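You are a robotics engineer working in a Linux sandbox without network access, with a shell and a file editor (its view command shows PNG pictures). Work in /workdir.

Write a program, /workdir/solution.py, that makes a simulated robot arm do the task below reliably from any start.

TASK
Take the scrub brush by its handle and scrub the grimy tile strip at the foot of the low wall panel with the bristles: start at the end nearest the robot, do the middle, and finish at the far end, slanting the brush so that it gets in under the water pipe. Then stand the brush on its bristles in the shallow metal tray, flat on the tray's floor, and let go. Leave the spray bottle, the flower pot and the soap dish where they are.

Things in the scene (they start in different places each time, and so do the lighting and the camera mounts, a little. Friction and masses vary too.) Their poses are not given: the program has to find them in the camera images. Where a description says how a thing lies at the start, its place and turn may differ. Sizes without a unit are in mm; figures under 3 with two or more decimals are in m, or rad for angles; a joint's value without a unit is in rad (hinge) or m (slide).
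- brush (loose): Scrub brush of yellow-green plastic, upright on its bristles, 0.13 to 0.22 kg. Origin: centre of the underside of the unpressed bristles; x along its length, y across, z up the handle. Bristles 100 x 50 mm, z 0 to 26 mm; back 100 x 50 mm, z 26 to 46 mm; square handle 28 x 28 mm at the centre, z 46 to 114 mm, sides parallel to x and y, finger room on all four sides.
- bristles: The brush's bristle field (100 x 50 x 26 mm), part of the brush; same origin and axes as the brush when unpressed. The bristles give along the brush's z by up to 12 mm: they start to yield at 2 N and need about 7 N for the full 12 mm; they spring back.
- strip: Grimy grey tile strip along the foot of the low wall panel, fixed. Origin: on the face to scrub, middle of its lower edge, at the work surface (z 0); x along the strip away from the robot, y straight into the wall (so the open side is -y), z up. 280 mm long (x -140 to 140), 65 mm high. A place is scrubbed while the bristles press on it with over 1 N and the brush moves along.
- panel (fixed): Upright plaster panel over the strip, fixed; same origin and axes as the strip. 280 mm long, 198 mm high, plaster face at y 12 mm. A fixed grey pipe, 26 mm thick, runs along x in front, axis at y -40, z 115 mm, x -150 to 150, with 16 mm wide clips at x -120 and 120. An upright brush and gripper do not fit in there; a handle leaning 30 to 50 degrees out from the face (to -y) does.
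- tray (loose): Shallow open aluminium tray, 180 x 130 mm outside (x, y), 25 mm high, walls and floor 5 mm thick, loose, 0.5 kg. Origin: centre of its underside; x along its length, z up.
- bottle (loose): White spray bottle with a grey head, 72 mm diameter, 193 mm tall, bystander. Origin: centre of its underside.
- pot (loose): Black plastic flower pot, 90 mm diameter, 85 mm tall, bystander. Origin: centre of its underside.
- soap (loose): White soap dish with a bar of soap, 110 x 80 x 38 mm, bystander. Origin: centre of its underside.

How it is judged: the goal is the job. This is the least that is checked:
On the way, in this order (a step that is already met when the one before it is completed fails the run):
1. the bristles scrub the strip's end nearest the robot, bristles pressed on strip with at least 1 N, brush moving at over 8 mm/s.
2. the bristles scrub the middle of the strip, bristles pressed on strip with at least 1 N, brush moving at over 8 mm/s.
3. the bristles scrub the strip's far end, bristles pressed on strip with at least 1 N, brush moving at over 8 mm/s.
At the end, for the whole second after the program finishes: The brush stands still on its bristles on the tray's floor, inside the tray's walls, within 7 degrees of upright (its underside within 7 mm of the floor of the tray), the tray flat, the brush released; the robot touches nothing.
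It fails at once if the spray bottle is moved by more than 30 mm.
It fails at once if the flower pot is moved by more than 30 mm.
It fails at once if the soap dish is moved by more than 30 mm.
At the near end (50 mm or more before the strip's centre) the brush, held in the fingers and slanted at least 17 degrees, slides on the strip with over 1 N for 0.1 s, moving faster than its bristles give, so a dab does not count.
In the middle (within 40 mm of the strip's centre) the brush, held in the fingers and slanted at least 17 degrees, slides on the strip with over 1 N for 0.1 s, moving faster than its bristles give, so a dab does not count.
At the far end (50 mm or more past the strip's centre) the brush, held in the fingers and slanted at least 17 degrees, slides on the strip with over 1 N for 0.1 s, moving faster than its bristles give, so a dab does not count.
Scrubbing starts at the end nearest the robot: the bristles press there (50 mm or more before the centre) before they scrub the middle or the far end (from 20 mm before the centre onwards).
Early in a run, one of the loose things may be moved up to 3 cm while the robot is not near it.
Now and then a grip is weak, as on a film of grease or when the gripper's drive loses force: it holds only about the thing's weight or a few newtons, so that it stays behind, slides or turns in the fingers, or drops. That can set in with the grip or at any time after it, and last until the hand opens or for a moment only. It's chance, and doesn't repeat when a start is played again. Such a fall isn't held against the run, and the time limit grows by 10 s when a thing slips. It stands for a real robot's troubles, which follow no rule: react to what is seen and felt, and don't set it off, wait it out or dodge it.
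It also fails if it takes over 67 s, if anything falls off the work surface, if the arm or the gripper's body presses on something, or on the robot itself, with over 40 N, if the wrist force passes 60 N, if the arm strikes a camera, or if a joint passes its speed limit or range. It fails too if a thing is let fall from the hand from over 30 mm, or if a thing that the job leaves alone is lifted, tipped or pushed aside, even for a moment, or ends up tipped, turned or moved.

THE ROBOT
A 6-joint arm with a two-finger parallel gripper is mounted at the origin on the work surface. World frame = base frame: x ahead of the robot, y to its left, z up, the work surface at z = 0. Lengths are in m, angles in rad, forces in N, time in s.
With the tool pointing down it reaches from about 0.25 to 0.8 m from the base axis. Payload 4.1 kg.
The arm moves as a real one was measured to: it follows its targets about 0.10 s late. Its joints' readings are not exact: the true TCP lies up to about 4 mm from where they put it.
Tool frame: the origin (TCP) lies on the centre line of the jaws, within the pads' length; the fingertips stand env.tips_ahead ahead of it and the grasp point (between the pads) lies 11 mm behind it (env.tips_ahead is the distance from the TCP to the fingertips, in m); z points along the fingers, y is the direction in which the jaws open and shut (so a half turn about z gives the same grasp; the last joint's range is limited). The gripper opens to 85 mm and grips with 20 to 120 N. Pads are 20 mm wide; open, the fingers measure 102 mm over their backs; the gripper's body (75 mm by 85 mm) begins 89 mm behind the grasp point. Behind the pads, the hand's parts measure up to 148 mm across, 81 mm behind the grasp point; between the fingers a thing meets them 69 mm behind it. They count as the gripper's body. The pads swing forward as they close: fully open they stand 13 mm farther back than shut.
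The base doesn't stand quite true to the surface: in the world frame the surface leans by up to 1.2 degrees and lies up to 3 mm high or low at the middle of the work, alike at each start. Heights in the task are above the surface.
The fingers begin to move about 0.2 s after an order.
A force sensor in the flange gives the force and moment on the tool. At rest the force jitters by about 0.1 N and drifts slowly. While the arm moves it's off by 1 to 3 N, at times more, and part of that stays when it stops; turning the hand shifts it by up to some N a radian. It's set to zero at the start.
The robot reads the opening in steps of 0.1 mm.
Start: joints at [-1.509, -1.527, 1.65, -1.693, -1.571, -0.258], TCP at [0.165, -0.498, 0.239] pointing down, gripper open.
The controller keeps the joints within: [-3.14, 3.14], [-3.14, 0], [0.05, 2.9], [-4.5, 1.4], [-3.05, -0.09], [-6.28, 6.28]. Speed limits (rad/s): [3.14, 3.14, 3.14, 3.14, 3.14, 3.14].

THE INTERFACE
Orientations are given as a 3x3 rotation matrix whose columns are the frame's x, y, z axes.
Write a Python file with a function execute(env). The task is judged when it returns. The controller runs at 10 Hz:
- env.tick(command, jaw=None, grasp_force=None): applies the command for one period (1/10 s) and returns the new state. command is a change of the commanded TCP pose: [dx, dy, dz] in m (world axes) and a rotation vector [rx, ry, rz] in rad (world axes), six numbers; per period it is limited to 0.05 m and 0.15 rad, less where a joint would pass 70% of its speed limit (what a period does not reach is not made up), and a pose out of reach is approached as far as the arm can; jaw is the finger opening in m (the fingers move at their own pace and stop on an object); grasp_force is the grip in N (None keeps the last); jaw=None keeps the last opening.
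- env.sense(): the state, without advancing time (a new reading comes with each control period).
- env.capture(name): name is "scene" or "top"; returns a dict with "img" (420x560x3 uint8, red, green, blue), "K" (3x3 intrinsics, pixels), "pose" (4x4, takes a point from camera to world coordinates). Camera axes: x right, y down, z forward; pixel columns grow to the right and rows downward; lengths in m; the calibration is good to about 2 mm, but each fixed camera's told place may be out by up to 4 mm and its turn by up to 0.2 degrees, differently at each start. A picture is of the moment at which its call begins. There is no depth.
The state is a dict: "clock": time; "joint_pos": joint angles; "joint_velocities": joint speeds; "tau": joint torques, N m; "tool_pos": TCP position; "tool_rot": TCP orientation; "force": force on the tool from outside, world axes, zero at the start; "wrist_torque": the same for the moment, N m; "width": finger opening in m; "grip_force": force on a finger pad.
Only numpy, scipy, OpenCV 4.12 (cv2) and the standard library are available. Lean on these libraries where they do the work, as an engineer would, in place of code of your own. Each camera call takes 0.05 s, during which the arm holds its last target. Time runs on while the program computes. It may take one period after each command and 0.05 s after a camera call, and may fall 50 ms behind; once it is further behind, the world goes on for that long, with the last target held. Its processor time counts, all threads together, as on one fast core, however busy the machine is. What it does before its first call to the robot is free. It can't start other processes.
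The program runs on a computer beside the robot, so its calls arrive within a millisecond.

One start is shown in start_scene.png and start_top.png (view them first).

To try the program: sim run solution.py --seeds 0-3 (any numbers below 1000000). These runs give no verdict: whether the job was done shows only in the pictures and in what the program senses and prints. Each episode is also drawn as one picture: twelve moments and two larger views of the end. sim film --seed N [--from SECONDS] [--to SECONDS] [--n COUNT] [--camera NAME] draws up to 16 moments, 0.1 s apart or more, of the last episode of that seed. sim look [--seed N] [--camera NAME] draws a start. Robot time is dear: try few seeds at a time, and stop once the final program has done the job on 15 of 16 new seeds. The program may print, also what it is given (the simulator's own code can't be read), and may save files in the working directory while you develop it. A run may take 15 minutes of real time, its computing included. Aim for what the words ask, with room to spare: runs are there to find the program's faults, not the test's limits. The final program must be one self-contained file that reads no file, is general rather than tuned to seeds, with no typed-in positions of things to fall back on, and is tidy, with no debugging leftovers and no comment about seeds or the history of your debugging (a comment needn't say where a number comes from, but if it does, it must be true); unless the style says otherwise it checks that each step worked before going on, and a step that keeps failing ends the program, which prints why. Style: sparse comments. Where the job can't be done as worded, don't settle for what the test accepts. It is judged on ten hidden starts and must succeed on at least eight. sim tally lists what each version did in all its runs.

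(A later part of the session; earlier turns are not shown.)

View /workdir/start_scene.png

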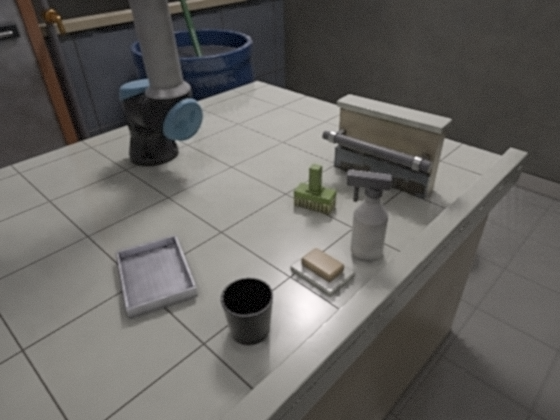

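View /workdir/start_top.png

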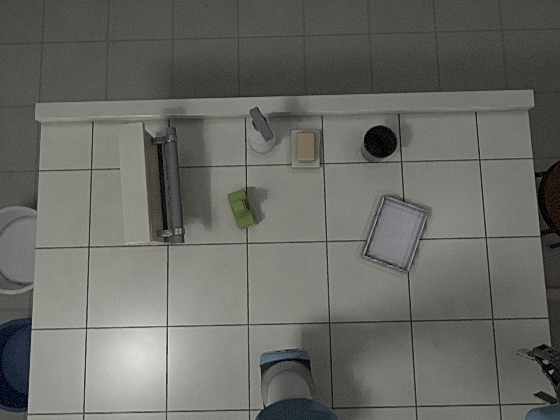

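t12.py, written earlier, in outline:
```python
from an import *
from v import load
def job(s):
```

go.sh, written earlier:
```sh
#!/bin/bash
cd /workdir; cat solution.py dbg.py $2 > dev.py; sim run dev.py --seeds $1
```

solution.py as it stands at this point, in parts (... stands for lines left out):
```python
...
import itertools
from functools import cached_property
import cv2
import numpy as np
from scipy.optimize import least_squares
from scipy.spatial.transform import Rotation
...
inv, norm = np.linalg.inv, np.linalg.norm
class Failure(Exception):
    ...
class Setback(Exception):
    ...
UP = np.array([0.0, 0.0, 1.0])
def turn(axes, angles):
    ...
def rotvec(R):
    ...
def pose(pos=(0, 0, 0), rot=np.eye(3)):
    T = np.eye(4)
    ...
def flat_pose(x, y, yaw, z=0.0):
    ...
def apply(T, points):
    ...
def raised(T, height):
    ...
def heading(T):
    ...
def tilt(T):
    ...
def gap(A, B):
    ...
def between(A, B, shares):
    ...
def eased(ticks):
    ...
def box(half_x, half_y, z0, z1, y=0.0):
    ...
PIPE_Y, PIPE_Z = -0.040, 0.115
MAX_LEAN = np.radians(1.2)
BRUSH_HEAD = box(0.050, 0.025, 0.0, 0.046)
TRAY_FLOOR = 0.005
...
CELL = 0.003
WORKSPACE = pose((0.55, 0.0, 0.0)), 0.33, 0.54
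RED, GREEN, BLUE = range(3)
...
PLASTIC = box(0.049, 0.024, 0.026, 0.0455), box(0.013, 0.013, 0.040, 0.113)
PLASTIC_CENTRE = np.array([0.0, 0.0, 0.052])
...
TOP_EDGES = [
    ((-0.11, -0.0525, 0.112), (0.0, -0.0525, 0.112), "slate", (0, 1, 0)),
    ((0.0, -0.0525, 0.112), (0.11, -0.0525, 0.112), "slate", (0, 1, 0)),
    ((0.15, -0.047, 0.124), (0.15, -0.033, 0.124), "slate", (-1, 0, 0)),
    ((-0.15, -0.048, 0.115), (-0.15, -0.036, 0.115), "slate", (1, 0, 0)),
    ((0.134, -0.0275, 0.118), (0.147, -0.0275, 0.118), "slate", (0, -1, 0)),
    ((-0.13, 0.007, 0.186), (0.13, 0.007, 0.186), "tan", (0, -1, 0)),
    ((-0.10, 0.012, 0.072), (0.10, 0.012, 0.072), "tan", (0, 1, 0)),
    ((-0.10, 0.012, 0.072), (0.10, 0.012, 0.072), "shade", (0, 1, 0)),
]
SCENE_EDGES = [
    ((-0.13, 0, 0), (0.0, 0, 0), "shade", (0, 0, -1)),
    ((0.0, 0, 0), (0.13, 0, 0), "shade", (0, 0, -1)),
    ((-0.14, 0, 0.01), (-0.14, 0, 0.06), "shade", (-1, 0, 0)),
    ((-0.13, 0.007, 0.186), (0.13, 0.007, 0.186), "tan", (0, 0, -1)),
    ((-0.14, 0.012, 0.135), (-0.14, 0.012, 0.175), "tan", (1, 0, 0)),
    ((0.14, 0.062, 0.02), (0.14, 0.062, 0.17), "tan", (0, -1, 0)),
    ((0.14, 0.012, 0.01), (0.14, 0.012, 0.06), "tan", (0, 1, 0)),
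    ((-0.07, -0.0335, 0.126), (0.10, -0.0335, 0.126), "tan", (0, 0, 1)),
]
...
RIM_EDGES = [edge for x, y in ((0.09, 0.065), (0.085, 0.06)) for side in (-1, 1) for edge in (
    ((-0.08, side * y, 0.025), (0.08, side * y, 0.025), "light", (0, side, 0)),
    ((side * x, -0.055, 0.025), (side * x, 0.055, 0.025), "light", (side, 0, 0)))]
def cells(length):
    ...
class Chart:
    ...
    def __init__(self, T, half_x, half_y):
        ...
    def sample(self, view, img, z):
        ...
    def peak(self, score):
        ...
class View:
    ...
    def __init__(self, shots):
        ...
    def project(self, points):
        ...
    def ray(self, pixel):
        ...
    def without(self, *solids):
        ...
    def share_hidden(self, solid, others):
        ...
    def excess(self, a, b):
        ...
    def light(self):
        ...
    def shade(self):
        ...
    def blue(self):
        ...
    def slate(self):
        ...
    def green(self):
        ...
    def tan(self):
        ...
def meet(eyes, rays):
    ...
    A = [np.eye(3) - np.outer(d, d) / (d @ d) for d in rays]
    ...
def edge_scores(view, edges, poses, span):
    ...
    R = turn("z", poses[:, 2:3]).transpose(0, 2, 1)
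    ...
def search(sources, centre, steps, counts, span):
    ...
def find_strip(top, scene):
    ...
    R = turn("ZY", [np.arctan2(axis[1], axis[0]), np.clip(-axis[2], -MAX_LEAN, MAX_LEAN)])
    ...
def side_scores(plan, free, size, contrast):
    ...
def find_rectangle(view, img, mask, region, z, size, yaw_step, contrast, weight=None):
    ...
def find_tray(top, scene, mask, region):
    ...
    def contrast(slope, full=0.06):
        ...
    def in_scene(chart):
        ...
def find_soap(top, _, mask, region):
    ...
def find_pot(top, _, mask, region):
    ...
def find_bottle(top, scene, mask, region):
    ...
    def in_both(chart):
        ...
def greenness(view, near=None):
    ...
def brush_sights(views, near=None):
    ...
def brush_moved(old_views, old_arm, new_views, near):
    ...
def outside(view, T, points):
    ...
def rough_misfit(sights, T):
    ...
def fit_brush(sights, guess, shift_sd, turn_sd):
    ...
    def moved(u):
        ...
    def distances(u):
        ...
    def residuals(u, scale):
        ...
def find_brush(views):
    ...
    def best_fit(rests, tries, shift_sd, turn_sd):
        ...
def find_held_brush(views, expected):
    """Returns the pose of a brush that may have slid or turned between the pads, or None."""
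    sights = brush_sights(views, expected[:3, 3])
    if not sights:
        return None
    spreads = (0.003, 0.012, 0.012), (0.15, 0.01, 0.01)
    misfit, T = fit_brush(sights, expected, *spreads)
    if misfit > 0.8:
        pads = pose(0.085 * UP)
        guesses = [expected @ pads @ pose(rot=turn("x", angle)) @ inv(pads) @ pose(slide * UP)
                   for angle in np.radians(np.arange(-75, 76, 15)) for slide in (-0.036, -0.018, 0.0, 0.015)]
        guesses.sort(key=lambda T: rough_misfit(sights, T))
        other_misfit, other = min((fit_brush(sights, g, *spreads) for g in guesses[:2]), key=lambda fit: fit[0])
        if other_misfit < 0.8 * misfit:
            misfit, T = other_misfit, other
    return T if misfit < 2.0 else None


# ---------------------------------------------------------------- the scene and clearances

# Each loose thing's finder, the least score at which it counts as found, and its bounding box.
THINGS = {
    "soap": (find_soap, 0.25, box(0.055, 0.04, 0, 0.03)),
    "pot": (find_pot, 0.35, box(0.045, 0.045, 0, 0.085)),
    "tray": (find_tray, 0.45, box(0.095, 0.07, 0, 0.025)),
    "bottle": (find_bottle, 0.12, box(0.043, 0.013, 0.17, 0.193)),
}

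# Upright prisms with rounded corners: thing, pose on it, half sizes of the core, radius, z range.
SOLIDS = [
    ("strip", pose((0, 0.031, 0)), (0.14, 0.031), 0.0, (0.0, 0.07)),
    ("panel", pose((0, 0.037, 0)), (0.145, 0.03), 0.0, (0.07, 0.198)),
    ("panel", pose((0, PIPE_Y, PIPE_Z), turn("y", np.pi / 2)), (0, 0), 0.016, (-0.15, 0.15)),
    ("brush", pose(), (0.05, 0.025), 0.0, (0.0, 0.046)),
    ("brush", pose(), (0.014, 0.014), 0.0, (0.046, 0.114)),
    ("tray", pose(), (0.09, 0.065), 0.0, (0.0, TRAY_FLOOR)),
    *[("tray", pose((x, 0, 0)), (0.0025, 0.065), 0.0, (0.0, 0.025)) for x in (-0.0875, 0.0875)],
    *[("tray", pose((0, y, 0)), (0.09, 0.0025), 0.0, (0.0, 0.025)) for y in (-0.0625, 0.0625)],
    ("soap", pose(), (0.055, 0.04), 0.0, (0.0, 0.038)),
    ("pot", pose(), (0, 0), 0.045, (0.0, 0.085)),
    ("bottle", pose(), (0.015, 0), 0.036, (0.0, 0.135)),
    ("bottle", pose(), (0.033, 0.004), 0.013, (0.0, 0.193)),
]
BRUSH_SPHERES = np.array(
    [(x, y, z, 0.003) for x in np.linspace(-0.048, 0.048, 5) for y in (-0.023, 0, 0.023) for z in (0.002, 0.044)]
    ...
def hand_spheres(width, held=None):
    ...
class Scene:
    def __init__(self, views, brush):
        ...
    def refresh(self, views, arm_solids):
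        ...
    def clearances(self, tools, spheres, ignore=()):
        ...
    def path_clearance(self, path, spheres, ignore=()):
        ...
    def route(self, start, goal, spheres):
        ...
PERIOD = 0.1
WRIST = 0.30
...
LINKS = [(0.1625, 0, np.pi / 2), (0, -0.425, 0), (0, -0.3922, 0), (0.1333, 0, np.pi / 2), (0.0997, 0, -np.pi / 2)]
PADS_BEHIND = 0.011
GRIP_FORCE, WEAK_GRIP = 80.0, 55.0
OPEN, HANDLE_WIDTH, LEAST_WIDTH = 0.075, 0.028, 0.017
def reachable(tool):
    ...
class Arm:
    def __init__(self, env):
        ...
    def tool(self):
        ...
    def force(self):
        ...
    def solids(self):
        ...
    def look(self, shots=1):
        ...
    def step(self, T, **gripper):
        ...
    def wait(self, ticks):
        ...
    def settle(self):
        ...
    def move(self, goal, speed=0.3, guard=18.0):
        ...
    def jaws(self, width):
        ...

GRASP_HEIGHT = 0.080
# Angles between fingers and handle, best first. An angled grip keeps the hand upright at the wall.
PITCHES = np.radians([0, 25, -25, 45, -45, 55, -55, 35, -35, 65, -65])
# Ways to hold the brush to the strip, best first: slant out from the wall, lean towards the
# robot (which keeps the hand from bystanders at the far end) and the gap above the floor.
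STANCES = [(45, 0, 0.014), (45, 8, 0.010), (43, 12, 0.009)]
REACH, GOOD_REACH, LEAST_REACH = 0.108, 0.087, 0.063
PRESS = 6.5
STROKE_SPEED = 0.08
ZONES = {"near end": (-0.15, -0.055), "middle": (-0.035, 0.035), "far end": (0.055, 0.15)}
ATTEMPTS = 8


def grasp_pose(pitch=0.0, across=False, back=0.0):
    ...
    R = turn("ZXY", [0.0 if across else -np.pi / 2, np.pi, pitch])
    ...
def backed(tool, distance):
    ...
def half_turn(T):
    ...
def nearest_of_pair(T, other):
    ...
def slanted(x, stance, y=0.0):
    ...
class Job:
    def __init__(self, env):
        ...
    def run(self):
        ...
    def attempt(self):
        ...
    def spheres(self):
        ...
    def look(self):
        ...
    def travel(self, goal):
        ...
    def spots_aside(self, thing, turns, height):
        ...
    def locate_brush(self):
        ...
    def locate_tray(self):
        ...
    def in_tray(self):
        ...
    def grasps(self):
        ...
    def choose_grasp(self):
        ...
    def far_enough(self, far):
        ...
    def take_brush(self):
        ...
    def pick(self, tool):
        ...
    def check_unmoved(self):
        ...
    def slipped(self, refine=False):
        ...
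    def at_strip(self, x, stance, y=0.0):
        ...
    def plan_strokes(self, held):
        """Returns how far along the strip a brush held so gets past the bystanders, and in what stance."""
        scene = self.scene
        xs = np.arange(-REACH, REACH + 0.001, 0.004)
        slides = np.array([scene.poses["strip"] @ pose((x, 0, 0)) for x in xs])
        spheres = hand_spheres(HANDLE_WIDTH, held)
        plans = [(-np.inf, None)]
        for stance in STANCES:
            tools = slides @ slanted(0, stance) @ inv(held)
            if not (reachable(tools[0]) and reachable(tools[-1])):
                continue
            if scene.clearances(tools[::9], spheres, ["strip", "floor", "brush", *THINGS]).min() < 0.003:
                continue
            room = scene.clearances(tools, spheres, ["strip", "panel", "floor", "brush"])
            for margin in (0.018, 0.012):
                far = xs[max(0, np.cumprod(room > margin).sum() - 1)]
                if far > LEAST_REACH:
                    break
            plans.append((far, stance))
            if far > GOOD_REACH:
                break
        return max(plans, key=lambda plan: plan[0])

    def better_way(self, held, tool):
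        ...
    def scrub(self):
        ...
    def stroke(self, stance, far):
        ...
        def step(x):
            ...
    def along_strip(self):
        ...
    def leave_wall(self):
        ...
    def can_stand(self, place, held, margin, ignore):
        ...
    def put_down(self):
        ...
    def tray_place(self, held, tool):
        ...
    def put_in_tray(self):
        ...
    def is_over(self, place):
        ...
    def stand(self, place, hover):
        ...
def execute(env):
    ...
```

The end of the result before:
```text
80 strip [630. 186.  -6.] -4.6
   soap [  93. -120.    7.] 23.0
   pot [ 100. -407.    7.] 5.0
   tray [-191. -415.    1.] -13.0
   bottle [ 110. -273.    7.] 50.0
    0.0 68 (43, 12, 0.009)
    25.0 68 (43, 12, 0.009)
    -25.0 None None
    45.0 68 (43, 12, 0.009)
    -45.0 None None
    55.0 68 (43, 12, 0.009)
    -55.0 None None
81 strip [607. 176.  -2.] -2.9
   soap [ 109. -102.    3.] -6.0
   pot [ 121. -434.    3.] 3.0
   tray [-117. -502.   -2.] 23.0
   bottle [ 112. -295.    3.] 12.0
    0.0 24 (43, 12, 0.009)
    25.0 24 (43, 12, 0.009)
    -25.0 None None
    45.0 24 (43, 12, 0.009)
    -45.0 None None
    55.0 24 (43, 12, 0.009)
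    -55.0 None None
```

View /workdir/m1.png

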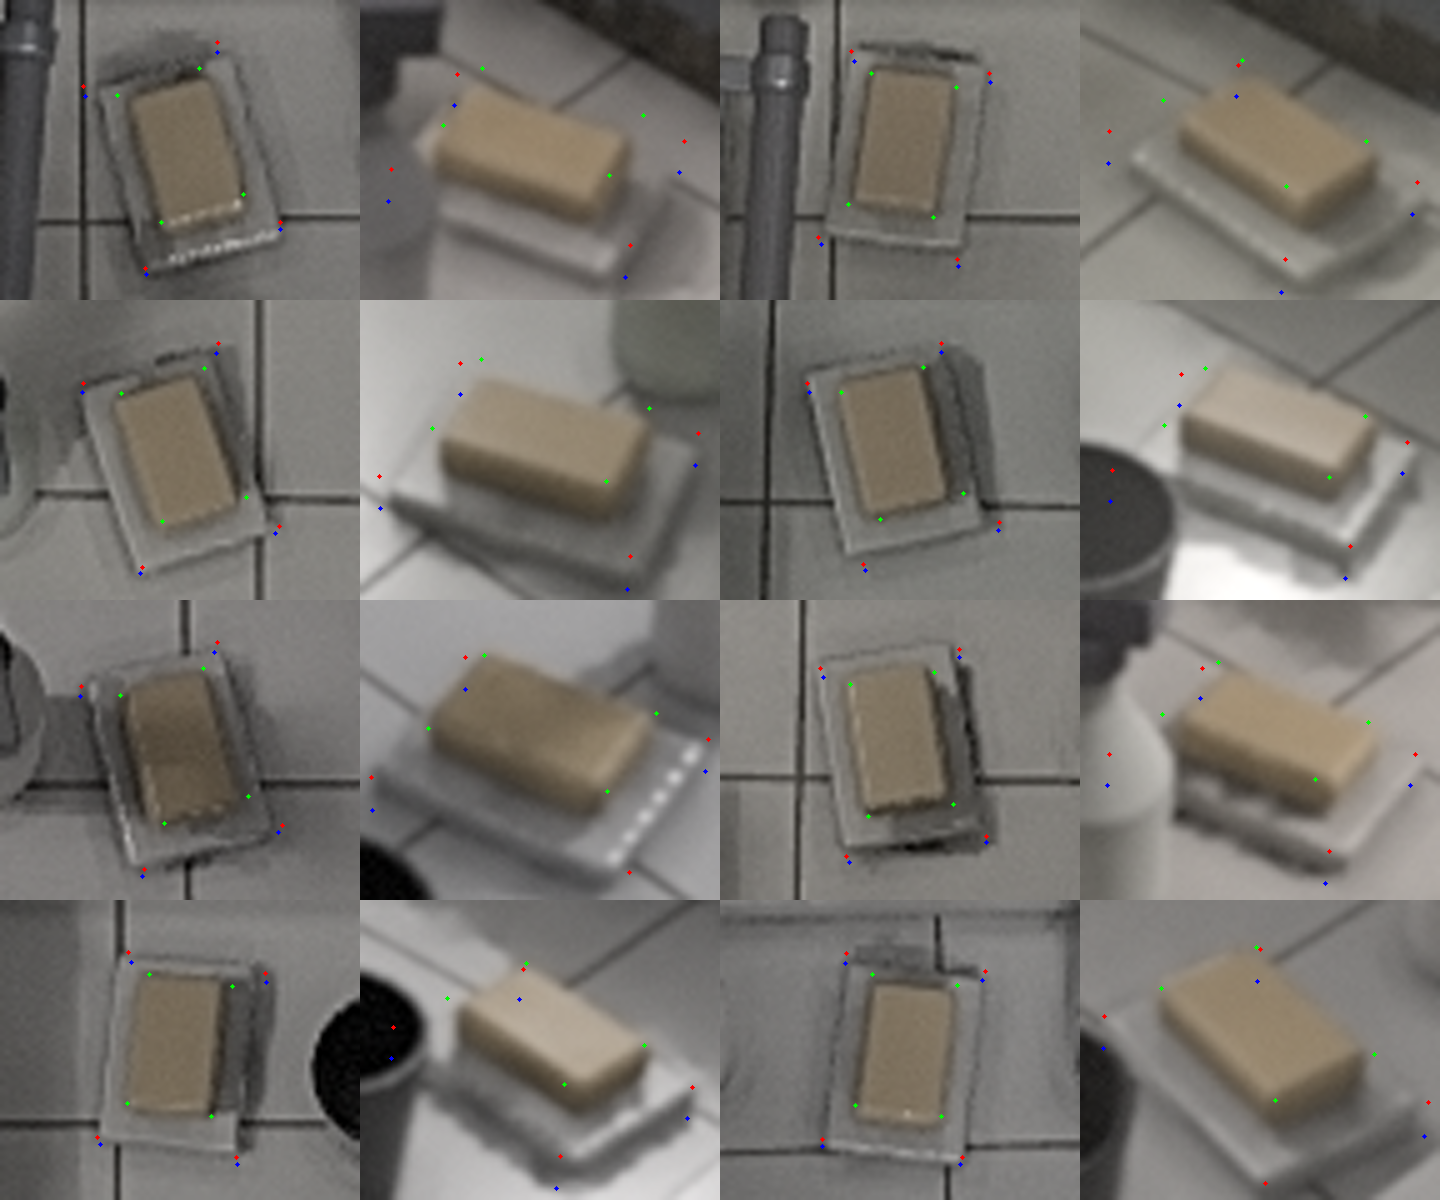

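```bash
cd /workdir && cp solution.py v_first8.py && python3 - <<'E'
s=open('solution.py').read()
old='''    ("soap", pose(), (0.055, 0.04), 0.0, (0.0, 0.038)),
'''
new='''    ("soap", pose(), (0.055, 0.04), 0.0, (0.0, 0.018)),
    ("soap", pose(), (0.038, 0.024), 0.0, (0.0, 0.038)),
'''
assert old in s
open('solution.py','w').write(s.replace(old,new))
E
cat > t13.py <<'E'
from t12 import *
from multiprocessing import Pool
import os
def P(s): return job(s)[0].scene.poses
if not os.path.exists('poses.pkl'): pickle.dump(Pool(4).map(P,range(82)),open('poses.pkl','wb'))
PS=pickle.load(open('poses.pkl','rb'))
def mk(i,j):
    J=Job.__new__(Job); J.scene=Scene.__new__(Scene); J.scene.poses={k:PS[j][k] for k in('soap','pot','bottle')}; J.scene.poses.update(strip=PS[i]['strip'],panel=PS[i]['strip']); J.scene.floor=max(0,PS[i]['strip'][2,3]); return J
def near(J):
    S=inv(J.scene.poses['strip']); return max(((S@J.scene.poses[n])[1,3],n,(S@J.scene.poses[n])[0,3]) for n in('soap','pot','bottle'))
def one(ij):
    J=mk(*ij); y,n,x=near(J)
    if y<-.3: return (*ij,n,x,y,.108,None,0)
    best=None
    for p in PITCHES[[0,1,3,5]]:
        f,st=J.plan_strokes(inv(grasp_pose(p)))
        if best is None or f>best[0]: best=(f,st,np.degrees(p))
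        if f>GOOD_REACH: break
    return (*ij,n,x,y,*best)
if __name__=='__main__':
    own=[one((i,i)) for i in range(82)]
    for r in sorted(own,key=lambda r:-r[4])[:14]: print(r[0],r[2],round(r[3]*1000),round(r[4]*1000),'far',round(r[5]*1000),r[6],r[7])
    R=Pool(4).map(one,[(i,j) for i in range(82) for j in range(0,82)],50); pickle.dump(R,open('mc.pkl','wb'))
    for lim in (-.0,-.08,-.1):
        Q=[r for r in R if r[4]<lim]; print(lim,len(Q),{n:round(100*sum(r[5]<LEAST_REACH and r[2]==n for r in Q)/len(Q),2) for n in('soap','pot','bottle')},'short',round(100*np.mean([r[5]<GOOD_REACH for r in Q]),1))
E
time OMP_NUM_THREADS=1 python3 t13.py
```

```text
81 soap 109 -102 far 84 (43, 12, 0.009) 0.0
21 pot 111 -107 far 20 (45, 0, 0.014) 0.0
80 soap 93 -120 far 108 (43, 12, 0.009) 0.0
78 bottle 75 -136 far 20 (43, 12, 0.009) 45.0
67 soap 106 -139 far 108 (45, 0, 0.014) 25.0
39 bottle 185 -141 far 88 (45, 8, 0.01) 25.0
15 soap 270 -151 far 108 (45, 0, 0.014) 0.0
64 pot 76 -155 far 108 (45, 0, 0.014) 0.0
11 bottle 182 -160 far 88 (45, 0, 0.014) 25.0
32 bottle 121 -164 far 96 (45, 0, 0.014) 45.0
19 soap 252 -168 far 108 (45, 0, 0.014) 0.0
26 soap 95 -172 far 108 (45, 0, 0.014) 0.0
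38 bottle 92 -174 far 108 (45, 0, 0.014) 55.0
52 bottle 161 -177 far 92 (45, 8, 0.01) 25.0
-0.0 6724 {'soap': np.float64(0.19), 'pot': np.float64(0.7), 'bottle': np.float64(1.95)} short 4.4
-0.08 6704 {'soap': np.float64(0.15), 'pot': np.float64(0.7), 'bottle': np.float64(1.72)} short 4.1
-0.1 6672 {'soap': np.float64(0.01), 'pot': np.float64(0.61), 'bottle': np.float64(1.63)} short 3.7

real	0m33.658s
user	1m30.427s
sys	0m3.503s
```

```bash
cd /workdir && cat > t14.py <<'E'
from t13 import *
R=pickle.load(open('mc.pkl','rb'))
B=[r for r in R if r[5]<LEAST_REACH and r[4]<-.095]
def full(r):
    J=mk(*r[:2]); out=[]
    for across in (False,True):
        for p in PITCHES:
            f,st=J.plan_strokes(inv(grasp_pose(p,across))); out.append((f,round(np.degrees(p)),across,st))
    return max(out,key=lambda o:o[0])
if __name__=='__main__':
    J=mk(78,78)
    for p in PITCHES: print(round(np.degrees(p)),J.plan_strokes(inv(grasp_pose(p))),J.plan_strokes(inv(grasp_pose(p,True))))
    print(np.degrees(heading(inv(PS[78]['strip'])@PS[78]['bottle'])))
    F=Pool(4).map(full,B)
    print(len(B),sum(f[0]<LEAST_REACH for f in F))
    for r,f in sorted(zip(B,F),key=lambda x:(x[0][2],x[0][4]))[::3]: print(r[0],r[1],r[2],round(r[3]*1000),round(r[4]*1000),round(r[5]*1000),'->',round(f[0]*1000),f[1:])
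E
OMP_NUM_THREADS=1 python3 t14.py
```

```text
0 (np.float64(-0.035999999999999935), (43, 12, 0.009)) (-inf, None)
25 (np.float64(-0.00799999999999991), (43, 12, 0.009)) (-inf, None)
-25 (-inf, None) (-inf, None)
45 (np.float64(0.020000000000000115), (43, 12, 0.009)) (-inf, None)
-45 (-inf, None) (-inf, None)
55 (np.float64(0.020000000000000115), (43, 12, 0.009)) (-inf, None)
-55 (-inf, None) (-inf, None)
35 (np.float64(0.012000000000000108), (43, 12, 0.009)) (-inf, None)
-35 (-inf, None) (-inf, None)
65 (np.float64(0.012000000000000108), (45, 8, 0.01)) (-inf, None)
-65 (-inf, None) (-inf, None)
14.528381489832519
161 161
78 38 bottle 82 -153 40 -> 40 (45, False, (43, 12, 0.009))
38 8 bottle 63 -149 52 -> 52 (45, False, (43, 12, 0.009))
78 70 bottle 35 -147 -8 -> -8 (45, False, (43, 12, 0.009))
38 11 bottle 84 -145 56 -> 56 (45, False, (43, 12, 0.009))
78 25 bottle 88 -143 36 -> 36 (55, False, (43, 12, 0.009))
80 75 bottle 91 -143 40 -> 40 (55, False, (43, 12, 0.009))
21 70 bottle 87 -142 36 -> 36 (45, False, (43, 12, 0.009))
64 13 bottle 81 -141 24 -> 24 (45, False, (43, 12, 0.009))
80 31 bottle 87 -140 40 -> 40 (55, False, (43, 12, 0.009))
38 29 bottle 70 -137 12 -> 12 (45, False, (43, 12, 0.009))
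38 33 bottle 86 -136 24 -> 24 (55, False, (43, 12, 0.009))
67 5 bottle 122 -135 60 -> 60 (55, False, (43, 12, 0.009))
81 76 bottle 97 -134 32 -> 32 (55, False, (43, 12, 0.009))
78 0 bottle 33 -134 -28 -> -28 (55, False, (43, 12, 0.009))
81 38 bottle 126 -132 56 -> 56 (55, False, (43, 12, 0.009))
81 70 bottle 78 -132 12 -> 12 (55, False, (43, 12, 0.009))
21 0 bottle 83 -129 20 -> 20 (55, False, (43, 12, 0.009))
78 13 bottle 88 -128 16 -> 16 (55, False, (43, 12, 0.009))
64 29 bottle 58 -126 -12 -> -12 (55, False, (43, 12, 0.009))
78 8 bottle 56 -125 -12 -> -12 (55, False, (43, 12, 0.009))
32 11 bottle 120 -124 56 -> 56 (55, False, (43, 12, 0.009))
8 39 bottle 95 -123 28 -> 28 (55, False, (43, 12, 0.009))
12 39 bottle 63 -122 -4 -> -4 (55, False, (43, 12, 0.009))
80 73 bottle 114 -120 52 -> 52 (55, False, (43, 12, 0.009))
81 0 bottle 75 -119 0 -> 0 (55, False, (43, 12, 0.009))
32 29 bottle 106 -117 28 -> 28 (55, False, (43, 12, 0.009))
81 78 bottle 117 -116 40 -> 40 (45, False, (43, 12, 0.009))
35 39 bottle 28 -116 -52 -> -52 (45, False, (43, 12, 0.009))
80 13 bottle 110 -115 28 -> 28 (55, False, (43, 12, 0.009))
21 13 bottle 137 -114 56 -> 56 (55, False, (43, 12, 0.009))
81 52 bottle 111 -111 20 -> 20 (55, False, (43, 12, 0.009))
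18 39 bottle 108 -110 28 -> 28 (55, False, (43, 12, 0.009))
81 8 bottle 98 -108 16 -> 16 (55, False, (43, 12, 0.009))
57 39 bottle 21 -105 -68 -> -68 (55, False, (43, 12, 0.009))
21 29 bottle 111 -104 20 -> 20 (55, False, (43, 12, 0.009))
9 39 bottle 71 -103 -16 -> -16 (55, False, (43, 12, 0.009))
21 33 bottle 127 -101 24 -> 24 (55, False, (43, 12, 0.009))
81 29 bottle 104 -96 0 -> 0 (55, False, (43, 12, 0.009))
78 64 pot 83 -142 60 -> 60 (0, False, (43, 12, 0.009))
64 53 pot 75 -137 56 -> 56 (0, False, (43, 12, 0.009))
81 14 pot 85 -136 48 -> 48 (0, False, (43, 12, 0.009))
80 64 pot 108 -129 56 -> 56 (25, False, (43, 12, 0.009))
64 56 pot 40 -125 -4 -> -4 (0, False, (43, 12, 0.009))
64 40 pot 88 -123 40 -> 40 (0, False, (43, 12, 0.009))
32 56 pot 88 -118 16 -> 16 (0, False, (45, 8, 0.01))
81 35 pot 123 -116 48 -> 48 (0, False, (43, 12, 0.009))
80 58 pot 112 -114 32 -> 32 (0, False, (43, 12, 0.009))
80 53 pot 103 -112 20 -> 20 (0, False, (43, 12, 0.009))
32 40 pot 135 -109 48 -> 48 (0, False, (45, 0, 0.014))
80 21 pot 85 -107 -4 -> -4 (0, False, (45, 8, 0.01))
80 56 pot 67 -106 -24 -> -24 (0, False, (45, 8, 0.01))
67 40 pot 137 -100 40 -> 40 (0, False, (45, 0, 0.014))
80 40 pot 114 -96 16 -> 16 (0, False, (43, 12, 0.009))
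80 46 soap 92 -96 36 -> 36 (0, False, (43, 12, 0.009))
```

```bash
cd /workdir && cat > t15.py <<'E'
from t12 import *
rows=[]
for s in (78,38):
    J,vs,d=job(s); P=J.scene.poses; row=[]
    print(s,np.round(P['strip'][:3,3]*1000),np.degrees(heading(P['strip'])).round(1),np.round(P['bottle'][:3,3]*1000))
    for v,c in zip(vs,('top','scene')):
        im=np.mean([x['img'] for x in d[c]],0)[...,::-1].astype('u1'); c0=np.rint(v.project(apply(P['strip'],[0.03,-.08,.08]))).astype(int)
        Z=3; x0,y0=max(c0[0]-110,0),max(c0[1]-80,0); x0=min(x0,560-220); cr=cv2.resize(im[y0:y0+160,x0:x0+220],None,fx=Z,fy=Z,interpolation=cv2.INTER_CUBIC)
        a=np.linspace(0,6.28,16)
        for T,b,col in ((P['strip'],box(.14,0,0,.065),(255,0,0)),(P['strip'],box(.15,0,.115,.115,-.04),(0,0,255)),(P['bottle'],np.c_[.036*np.cos(a),.036*np.sin(a),0*a],(0,255,0)),(P['bottle'],box(.043,.013,.193,.193),(0,255,255))):
            for p in (v.project(apply(T,b))-[x0,y0]+.5)*Z-.5: cv2.circle(cr,tuple(np.rint(p).astype(int)),2,col,-1)
        row.append(cr)
    rows.append(np.hstack(row))
cv2.imwrite('m1.png',np.vstack(rows))
E
OMP_NUM_THREADS=1 python3 t15.py; sim tally | tail -70
```

View /workdir/m1.png

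```text
78 [635. 185.  -1.] 3.5 [718.  54.   0.]
38 [641. 215.   2.] -2.0 [726.  38.   0.]
versions 1-4: 89 runs
version 5, dev.py: 10 runs, on seeds 9-14,19-22; peak wrist force 8 N, highest fall 0 mm, largest shift of a thing to be left alone 0 mm
version 6, dev.py: 1 runs, on seeds 9; peak wrist force 7 N, highest fall 0 mm, largest shift of a thing to be left alone 0 mm
version 7, dev.py: 3 runs, on seeds 30-32; peak wrist force 8 N, highest fall 7 mm, largest shift of a thing to be left alone 0 mm
version 8, dev.py: 4 runs, on seeds 102,108,111,148; peak wrist force 16 N, highest fall 0 mm, largest shift of a thing to be left alone 0 mm
version 9, dev.py: 1 runs, on seeds 108; peak wrist force 8 N, highest fall 1 mm, largest shift of a thing to be left alone 0 mm
version 10, dev.py: 1 runs, on seeds 30; peak wrist force 66 N, highest fall 7 mm, largest shift of a thing to be left alone 0 mm
version 11, dev.py: 2 runs, on seeds 32-33; peak wrist force 12 N, highest fall 12 mm, largest shift of a thing to be left alone 0 mm
version 12, dev.py: 2 runs, on seeds 34-35; peak wrist force 8 N, highest fall 57 mm, largest shift of a thing to be left alone 0 mm
version 13, dev.py: 2 runs, on seeds 36-37; peak wrist force 8 N, highest fall 6 mm, largest shift of a thing to be left alone 0 mm
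version 14, dev.py: 4 runs, on seeds 30,38-40; peak wrist force 60 N, highest fall 5 mm, largest shift of a thing to be left alone 0 mm
version 15, dev.py: 1 runs, on seeds 40; peak wrist force 8 N, highest fall 0 mm, largest shift of a thing to be left alone 0 mm
version 16, solution.py: 8 runs, on seeds 200-207; peak wrist force 8 N, highest fall 0 mm, largest shift of a thing to be left alone 0 mm
The program as it stands hasn't run.
```

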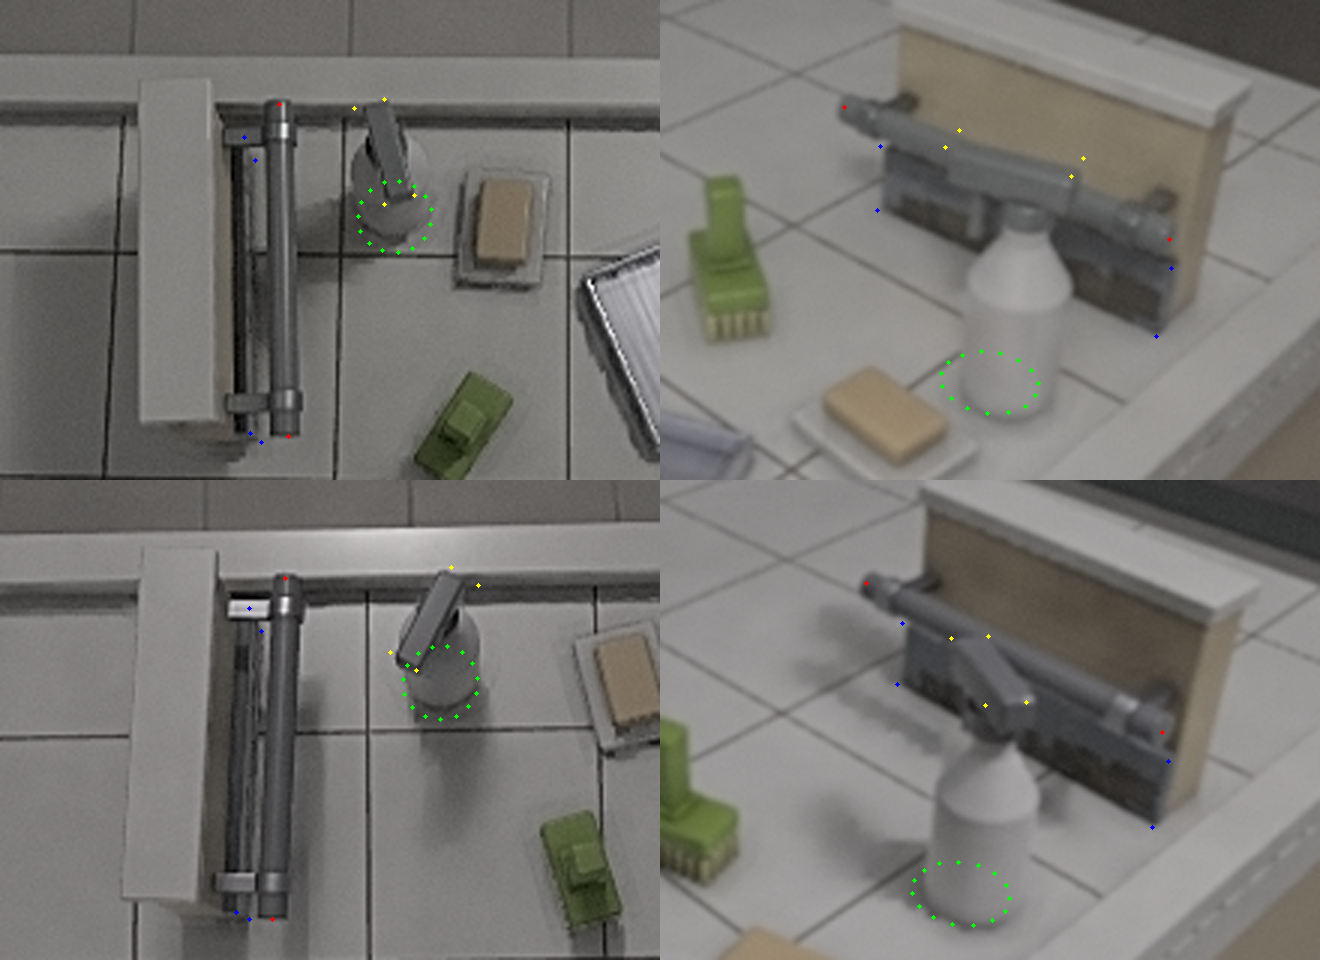

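```bash
cd /workdir && cat an.py | head -40; ls pics | grep -E "_(148|102|108|111)\.png"; cat dbg.py
```

```text
import pickle,sys,cv2,numpy as np,glob,os
from solution import *
def L(n): return pickle.load(open(glob.glob(f'/workdir/logs/*{n}*')[0],'rb'))
def views(l,n): 
    im=l['im'][:n]; top=[i[2] for i in im if i[1]=='top'][-1]; sc=[i[2] for i in im if i[1]=='scene'][-1]
    return [View([top]),View([sc])]
def bp(v,T,E,pts,f=3,r=45):
    im=np.clip(v.img*170,0,255).astype('u1')[...,::-1]
    c=v.project(apply(E,[0,0,.05])).astype(int)
    im=cv2.resize(cv2.getRectSubPix(im.copy(),(2*r+1,2*r+1),tuple(map(float,c))),None,fx=f,fy=f,interpolation=cv2.INTER_CUBIC)
    for p in pts: cv2.circle(im,tuple(((p-c+r+.5)*f).astype(int)),1,(255,0,0),-1)
    if T is not None:
      for b in PLASTIC: cv2.polylines(im,[cv2.convexHull(np.rint((v.project(apply(T,b))-c+r+.5)*f).astype('i4'))],True,(0,0,255))
    return im
def heldpics(l,key='held'):
    o=[]
    for n,e,T in l[key]:
        vs=views(l,n)
        if e is None: continue
        si=dict(brush_sights(vs,e[:3,3]))
        o.append(np.vstack([bp(v,T,e,si.get(v,[])) for v in vs]))
    return np.hstack(o)
def table(l,t0,t1,step=1):
    S=l['poses']['strip']
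    for c,k,s in l['st'][::step]:
        if t0<=s['clock']<=t1: print(f"{s['clock']:.1f}",(apply(inv(S),s['tool_pos'])*1000).round(1),(s['force']@S[:3,:3]).round(1),(s['wrist_torque']@S[:3,:3]).round(2),round(s['width']*1000,1),round(s['grip_force']),round(np.abs(s['joint_velocities']).max(),3))
film_102_102.png
film_103_108.png
film_104_111.png
film_105_148.png
film_106_108.png
part_5_108.png

import pickle as _pk, time as _t, builtins as _b, os as _os
_ex=execute
_L={'st':[],'im':[],'ev':[]}
def _wrap(cls,name,show=None):
    f=getattr(cls,name)
    def g(self,*a,**k):
        t0=_E.t
        r=f(self,*a,**k)
        _L['ev'].append((name,t0,_E.t))
        if show: print(f'[{t0:.1f}-{_E.t:.1f}] {name}',show(self,r))
        return r
    setattr(cls,name,g)
class _Env:
    def __init__(s,e): s.e=e; s.t=0; s.tips_ahead=e.tips_ahead
    def sense(s): return s.e.sense()
    def tick(s,c,**k):
        k=_inject(s,k)
        r=s.e.tick(c,**k); s.t=r['clock']; s.last=r; _L['st'].append((np.array(c),k,r)); return r
    def capture(s,n):
        r=s.e.capture(n); _L['im'].append((s.t,n,r)); return r
def _inject(s,k): return k
_r=lambda a:np.round(np.array(a)*1000).astype(int).tolist()
_fh=find_held_brush
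def find_held_brush(v,e):
    T=_fh(v,e)
    _L.setdefault('held',[]).append((len(_L['im']),e,T))
    if T is None: print(f'  {_E.t:.1f} held: not seen')
    else:
        D=inv(e@pose(PLASTIC_CENTRE))@T@pose(PLASTIC_CENTRE); print(f'  {_E.t:.1f} held d',_r(D[:3,3]),np.degrees(rotvec(D[:3,:3])).round(1))
    return T
_fb=find_brush
def find_brush(v):
    T=_fb(v); _L.setdefault('free',[]).append((len(_L['im']),T,T)); return T
_rf=Scene.refresh
def _refresh(self,v,a):
    old=dict(self.poses); _rf(self,v,a)
    un=[n for n in THINGS if old[n] is self.poses[n]]
    for n in THINGS:
        if norm((old[n]-self.poses[n])[:2,3])>(.012 if n=='tray' else .008): print(f'  {_E.t:.1f} {n} moved',_r(self.poses[n][:2,3]-old[n][:2,3]))
Scene.refresh=_refresh
_wrap(Job,'locate_brush',lambda s,r:(_r(s.brush[:3,3]),'tilt',int(np.degrees(tilt(s.brush))),'in tray',_r((inv(s.scene.poses['tray'])@s.brush)[:3,3])))
_wrap(Job,'choose_grasp',lambda s,r:(r[1],round(np.degrees(tilt(inv(r[0])@s.brush@pose(rot=turn('x',np.pi)))))))
_wrap(Job,'pick',lambda s,r:(s.arm.state['width'],round(s.arm.state['grip_force'])))
_sk=Job.stroke
def _stroke(self,st,far):
    print('  stance',st,_r(far),'tool tilt',round(180-np.degrees(tilt(self.at_strip(0,st)))))
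    return _sk(self,st,far)
Job.stroke=_stroke
_wrap(Job,'stroke',lambda s,r:{k:int(v) for k,v in r.items()})
_wrap(Job,'stand',lambda s,r:_r(s.arm.target[:3,3]))
_wrap(Job,'leave_wall')
_ji=Job.__init__
def _init(self,env):
    _L['job']=self; _ji(self,env)
Job.__init__=_init
def execute(env):
    global _E
    _E=_Env(env)
    try: _ex(_E)
    finally:
        j=_L.pop('job'); _L['poses']=j.scene.poses if hasattr(j,'scene') else None; _L['heldT']=getattr(j,'held',None)
        f=f'/workdir/logs/{_t.time_ns()%10**12}.pkl'; print('log',f,'t',round(_E.t,1)); _pk.dump(_L,open(f,'wb'))
```

```bash
cd /workdir && cat > t16.py <<'E'
from an import *
for f in sorted(glob.glob('logs/*'),key=os.path.getmtime):
    l=pickle.load(open(f,'rb')); P=l.get('poses')
    if not P: continue
    S=inv(P['strip']); y,n,x=max(((S@P[n])[1,3],n,(S@P[n])[0,3]) for n in('soap','pot','bottle'))
    if y>-.2:
        xs=[apply(S,s['tool_pos']) for _,_,s in l['st']]; xs=np.array(xs); m=(xs[:,1]>-.11)&(xs[:,2]<.12)
        print(f,np.round(P['strip'][:3,3]*1000),n,round(x*1000),round(y*1000),np.round(P[n][:2,3]*1000),'tcp x max',round(xs[m,0].max()*1000) if m.any() else None)
E
python3 t16.py
```

View /workdir/pics/film_105_148.png

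```text
logs/3375453732.pkl [536. 239.   6.] soap 199 -183 [708.  31.] tcp x max 106
logs/173976273705.pkl [612. 272.   4.] soap 119 -195 [718.  69.] tcp x max 106
logs/474233906231.pkl [485. 256.   2.] soap 239 -188 [705.  46.] tcp x max 109
logs/519194769190.pkl [561. 250.  -0.] bottle 180 -161 [717.  66.] tcp x max 71
logs/557404681389.pkl [606. 192.   5.] pot 112 -105 [706.  75.] tcp x max 15
logs/558210802113.pkl [497. 245.   4.] soap 258 -168 [732.  47.] tcp x max 106
logs/20726462999.pkl [460. 253.  -2.] pot 236 -183 [702.  77.] tcp x max 79
logs/596719413812.pkl [608. 199.   6.] bottle 121 -166 [719.  26.] tcp x max 81
logs/634620424955.pkl [641. 214.   3.] bottle 91 -174 [726.  38.] tcp x max 66
logs/729336215235.pkl [630. 197.  -5.] bottle 77 -150 [718.  54.] tcp x max 67
logs/817412506292.pkl [641. 214.   3.] bottle 90 -174 [724.  37.] tcp x max 63
logs/843315269065.pkl [460. 253.  -2.] pot 235 -181 [701.  79.] tcp x max -66
logs/146412081873.pkl [460. 253.  -2.] pot 236 -183 [702.  77.] tcp x max 107
```

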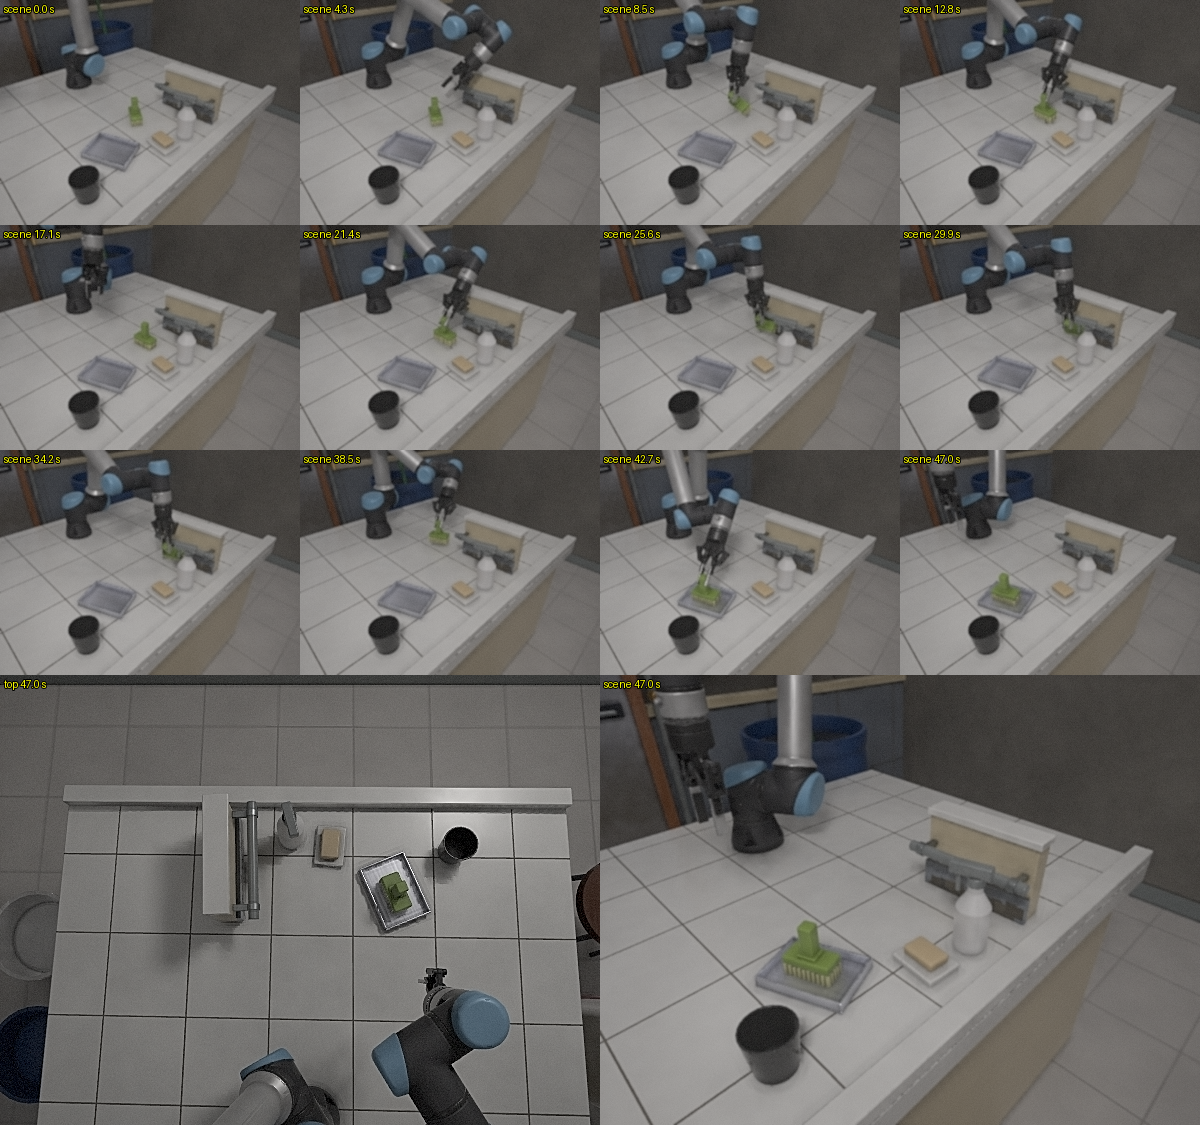

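```bash
cd /workdir && cat > t17.py <<'E'
from t13 import *
import solution
R=pickle.load(open('mc.pkl','rb'))
B=[r for r in R if r[5]<LEAST_REACH and r[4]<-.095]
def full(a):
    st=a; solution.STANCES[:]=[st]; res=[]
    for r in B:
        J=mk(*r[:2]); res.append(max((J.plan_strokes(inv(grasp_pose(p)))[0],round(np.degrees(p))) for p in PITCHES[[0,1,3,5,7]]))
    J=mk(78,78); own=max((round(max(J.plan_strokes(inv(grasp_pose(p)))[0],-1)*1000),round(np.degrees(p))) for p in PITCHES[[0,1,3,5,7]])
    pc=[round(1000*J.scene.clearances(J.scene.poses['strip']@slanted(0,st)@grasp_pose(p),hand_spheres(.028,inv(grasp_pose(p))),['strip','floor',*THINGS])[0]) for p in PITCHES[[0,1,7,3,5]]]
    return st,{n:sum(f[0]>LEAST_REACH and r[2]==n for f,r in zip(res,B)) for n in('soap','pot','bottle')},own,pc
if __name__=='__main__':
    print(len(B))
    for o in Pool(4).map(full,[(s,l,g) for s in (32,36,40,45,50) for l in (0,8,16) for g in (.010,.02)]): print(o)
E
time OMP_NUM_THREADS=1 python3 t17.py | sed 's/np.int64//g'
```

```text
161
((32, 0, 0.01), {'soap': 0, 'pot': 0, 'bottle': 0}, (-1000, 55), [1, -2, -4, -5, -9])
((32, 0, 0.02), {'soap': 0, 'pot': 0, 'bottle': 0}, (-1000, 55), [-4, -4, -4, -4, -7])
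((32, 8, 0.01), {'soap': 0, 'pot': 0, 'bottle': 0}, (-1000, 55), [-2, -2, -3, -4, -8])
((32, 8, 0.02), {'soap': 0, 'pot': 0, 'bottle': 0}, (-1000, 55), [-8, -8, -8, -8, -8])
((32, 16, 0.01), {'soap': 0, 'pot': 0, 'bottle': 0}, (-1000, 55), [-5, -5, -5, -5, -7])
((32, 16, 0.02), {'soap': 0, 'pot': 0, 'bottle': 0}, (-1000, 55), [-10, -10, -10, -10, -10])
((36, 0, 0.01), {'soap': (0), 'pot': (1), 'bottle': (0)}, (-12, 25), [6, 3, 2, -1, -3])
((36, 0, 0.02), {'soap': 0, 'pot': 0, 'bottle': 0}, (-1000, 55), [-1, -1, -1, -1, -1])
((36, 8, 0.01), {'soap': 0, 'pot': 0, 'bottle': 0}, (-1000, 55), [2, 2, 2, 0, -2])
((36, 8, 0.02), {'soap': 0, 'pot': 0, 'bottle': 0}, (-1000, 55), [-4, -4, -4, -4, -4])
((36, 16, 0.01), {'soap': 0, 'pot': 0, 'bottle': 0}, (-1000, 55), [-2, -2, -2, -2, -2])
((36, 16, 0.02), {'soap': 0, 'pot': 0, 'bottle': 0}, (-1000, 55), [-7, -7, -7, -7, -7])
((40, 0, 0.01), {'soap': (0), 'pot': (0), 'bottle': (0)}, (12, 45), [10, 9, 7, 4, 1])
((40, 0, 0.02), {'soap': 0, 'pot': 0, 'bottle': 0}, (-1000, 55), [3, 3, 3, 3, 3])
((40, 8, 0.01), {'soap': (0), 'pot': (2), 'bottle': (8)}, (28, 45), [5, 5, 5, 5, 2])
((40, 8, 0.02), {'soap': 0, 'pot': 0, 'bottle': 0}, (-1000, 55), [-1, -1, -1, -1, -1])
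((40, 16, 0.01), {'soap': 0, 'pot': 0, 'bottle': 0}, (-1000, 55), [1, 1, 1, 1, 1])
((40, 16, 0.02), {'soap': 0, 'pot': 0, 'bottle': 0}, (-1000, 55), [-4, -4, -4, -4, -4])
((45, 0, 0.01), {'soap': (0), 'pot': (0), 'bottle': (0)}, (0, 55), [14, 14, 13, 10, 7])
((45, 0, 0.02), {'soap': (0), 'pot': (0), 'bottle': (0)}, (4, 55), [7, 7, 7, 7, 7])
((45, 8, 0.01), {'soap': (0), 'pot': (0), 'bottle': (0)}, (16, 55), [9, 9, 9, 9, 8])
((45, 8, 0.02), {'soap': (1), 'pot': (5), 'bottle': (0)}, (16, 55), [3, 3, 3, 3, 3])
((45, 16, 0.01), {'soap': 0, 'pot': 0, 'bottle': 0}, (-1000, 55), [2, 2, 2, 2, 2])
((45, 16, 0.02), {'soap': 0, 'pot': 0, 'bottle': 0}, (-1000, 55), [-3, -3, -3, -3, -3])
((50, 0, 0.01), {'soap': (0), 'pot': (0), 'bottle': (0)}, (-20, 55), [18, 18, 18, 16, 13])
((50, 0, 0.02), {'soap': (0), 'pot': (0), 'bottle': (0)}, (-16, 55), [11, 11, 11, 11, 11])
((50, 8, 0.01), {'soap': (0), 'pot': (0), 'bottle': (0)}, (0, 55), [10, 10, 10, 10, 10])
((50, 8, 0.02), {'soap': 0, 'pot': 0, 'bottle': 0}, (-1000, 55), [3, 3, 3, 3, 3])
((50, 16, 0.01), {'soap': 0, 'pot': 0, 'bottle': 0}, (-1000, 55), [0, 0, 0, 0, 0])
((50, 16, 0.02), {'soap': 0, 'pot': 0, 'bottle': 0}, (-1000, 55), [-3, -3, -3, -3, -3])

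real	0m9.362s
user	0m23.472s
sys	0m0.125s
```

```bash
cd /workdir && ./go.sh 206 2>&1 | tail -22; sim tally | tail -2
```

```text
seed 206: ran (32.27 s, 1.27 s of it while the program computed)
  peaks (forces smoothed over 0.04 s; joint_speed as a share of its limit): {'wrist_N': 7.9, 'joint_speed': 0.35}
  printed:
    [0.0-2.3] locate_brush ([562, -146, -4], 'tilt', 0, 'in tray', [156, 121, 0])
    [2.3-2.3] choose_grasp (True, 0)
      6.8 held d [0, 1, 0] [-1.3 -0.3 -0.1]
    [2.3-6.8] pick (0.026029999999999998, 81)
      9.4 held d [0, 0, 0] [-2.1  0.3 -0.1]
      stance (43, 12, 0.009) 68 tool tilt 44
    [9.4-20.2] stroke {'near end': 22, 'middle': 28, 'far end': 10}
      22.4 held d [-1, 2, 0] [-0.1 -0.5  0.1]
      23.9 held d [1, -1, 1] [-0.7 -0.  -0.2]
      25.9 held d [0, 2, -1] [-1.5 -0.6 -0.3]
    [23.9-29.1] stand [465, -319, 69]
    [29.1-30.8] locate_brush ([464, -319, -3], 'tilt', 0, 'in tray', [4, -3, 3])
    Done: the strip is scrubbed and the brush stands in the tray.
    log /workdir/logs/804048216893.pkl t 30.8
seed 206 drawn, picture: /workdir/pics/film_129_206.png
1 run
version 17, dev.py: 1 runs, on seeds 206; peak wrist force 8 N, highest fall 0 mm, largest shift of a thing to be left alone 0 mm
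The program as it stands hasn't run.
```

```bash
cd /workdir && python3 - <<'E'
s=open('solution.py').read()
old='''            for margin in (0.018, 0.012):
                far = xs[max(0, np.cumprod(room > margin).sum() - 1)]
                if far > LEAST_REACH:
                    break
'''
new='''            roomy, tight = (xs[max(0, np.cumprod(room > margin).sum() - 1)] for margin in (0.018, 0.012))
            far = max(roomy, min(tight, TIGHT_REACH))
'''
assert old in s; s=s.replace(old,new)
old='REACH, GOOD_REACH, LEAST_REACH = 0.108, 0.087, 0.063\n'
new='REACH, GOOD_REACH, TIGHT_REACH, LEAST_REACH = 0.108, 0.087, 0.080, 0.063\n'
assert old in s; s=s.replace(old,new)
open('solution.py','w').write(s)
E
cat > t18.py <<'E'
from t12 import *
from multiprocessing import Pool
def one(s):
    J,vs,d=job(s); tool,ok=J.choose_grasp(); held=inv(tool)@J.brush; way,_=J.better_way(held,tool); far,st=J.plan_strokes(way); J.held=way
    goal=J.at_strip(-REACH,STANCES[0],-.05); del J.scene.poses['brush']; sp=hand_spheres(.028,way)
    path=J.scene.route(raised(tool,.025),goal,sp); cl=J.scene.path_clearance([raised(tool,.025)]+path,sp)
    return s,ok,round(180-np.degrees(tilt(held))),st[:2],round(far*1000),round(cl*1000),J.tray_place(way,goal) is not None
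for r in Pool(4).map(one,range(82)):
    if not r[1] or r[2] or r[4]<108 or r[5]<10 or not r[6]: print(r)
E
OMP_NUM_THREADS=1 python3 t18.py; md5sum solution.py
```

```text
(5, True, 0, (45, 0), 100, 9, True)
(6, True, 0, (45, 0), 108, 9, True)
(7, True, 0, (45, 0), 108, 7, True)
(8, True, 25, (45, 0), 108, 11, True)
(11, True, 25, (45, 0), 88, 8, True)
(12, True, 0, (45, 0), 108, 7, True)
(15, True, 0, (45, 0), 108, 9, True)
(21, np.True_, 0, (45, 0), 20, 9, True)
(23, True, 0, (45, 0), 108, 8, True)
(25, True, 0, (43, 12), 96, 6, True)
(32, True, 45, (45, 0), 96, 10, True)
(33, True, 0, (45, 0), 92, 7, True)
(34, True, 0, (45, 0), 108, 6, True)
(35, True, 0, (45, 0), 108, 8, True)
(38, True, 55, (45, 0), 108, 11, True)
(39, True, 25, (45, 8), 88, 10, True)
(40, True, 0, (45, 0), 108, 5, True)
(41, True, 25, (45, 0), 108, 9, True)
(42, True, 0, (45, 0), 108, 5, True)
(46, True, 0, (45, 0), 108, 5, True)
(47, True, 0, (45, 0), 108, 9, True)
(52, True, 25, (45, 8), 92, 11, True)
(54, True, 0, (45, 0), 108, 9, True)
(57, True, 25, (45, 0), 108, 11, True)
(59, True, 0, (45, 0), 108, 7, True)
(64, True, 0, (43, 12), 88, 11, True)
(65, True, 0, (45, 0), 108, 9, True)
(66, True, 0, (45, 0), 108, 8, True)
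(67, True, 25, (45, 0), 108, 11, True)
(70, True, 0, (45, 0), 108, 7, True)
(72, True, 0, (45, 0), 108, 9, True)
(73, True, 0, (45, 0), 108, 6, True)
(74, True, 0, (45, 0), 108, 9, True)
(76, True, 25, (45, 0), 108, 10, True)
(77, True, 0, (45, 0), 108, 9, True)
(78, np.True_, 45, (43, 12), 20, 10, True)
(79, True, 0, (45, 0), 108, 9, True)
(80, True, 0, (43, 12), 108, 4, True)
(81, True, 0, (43, 12), 80, 9, True)
270f70af5fb3c7d0e2586a11a76fb7d7  solution.py
```

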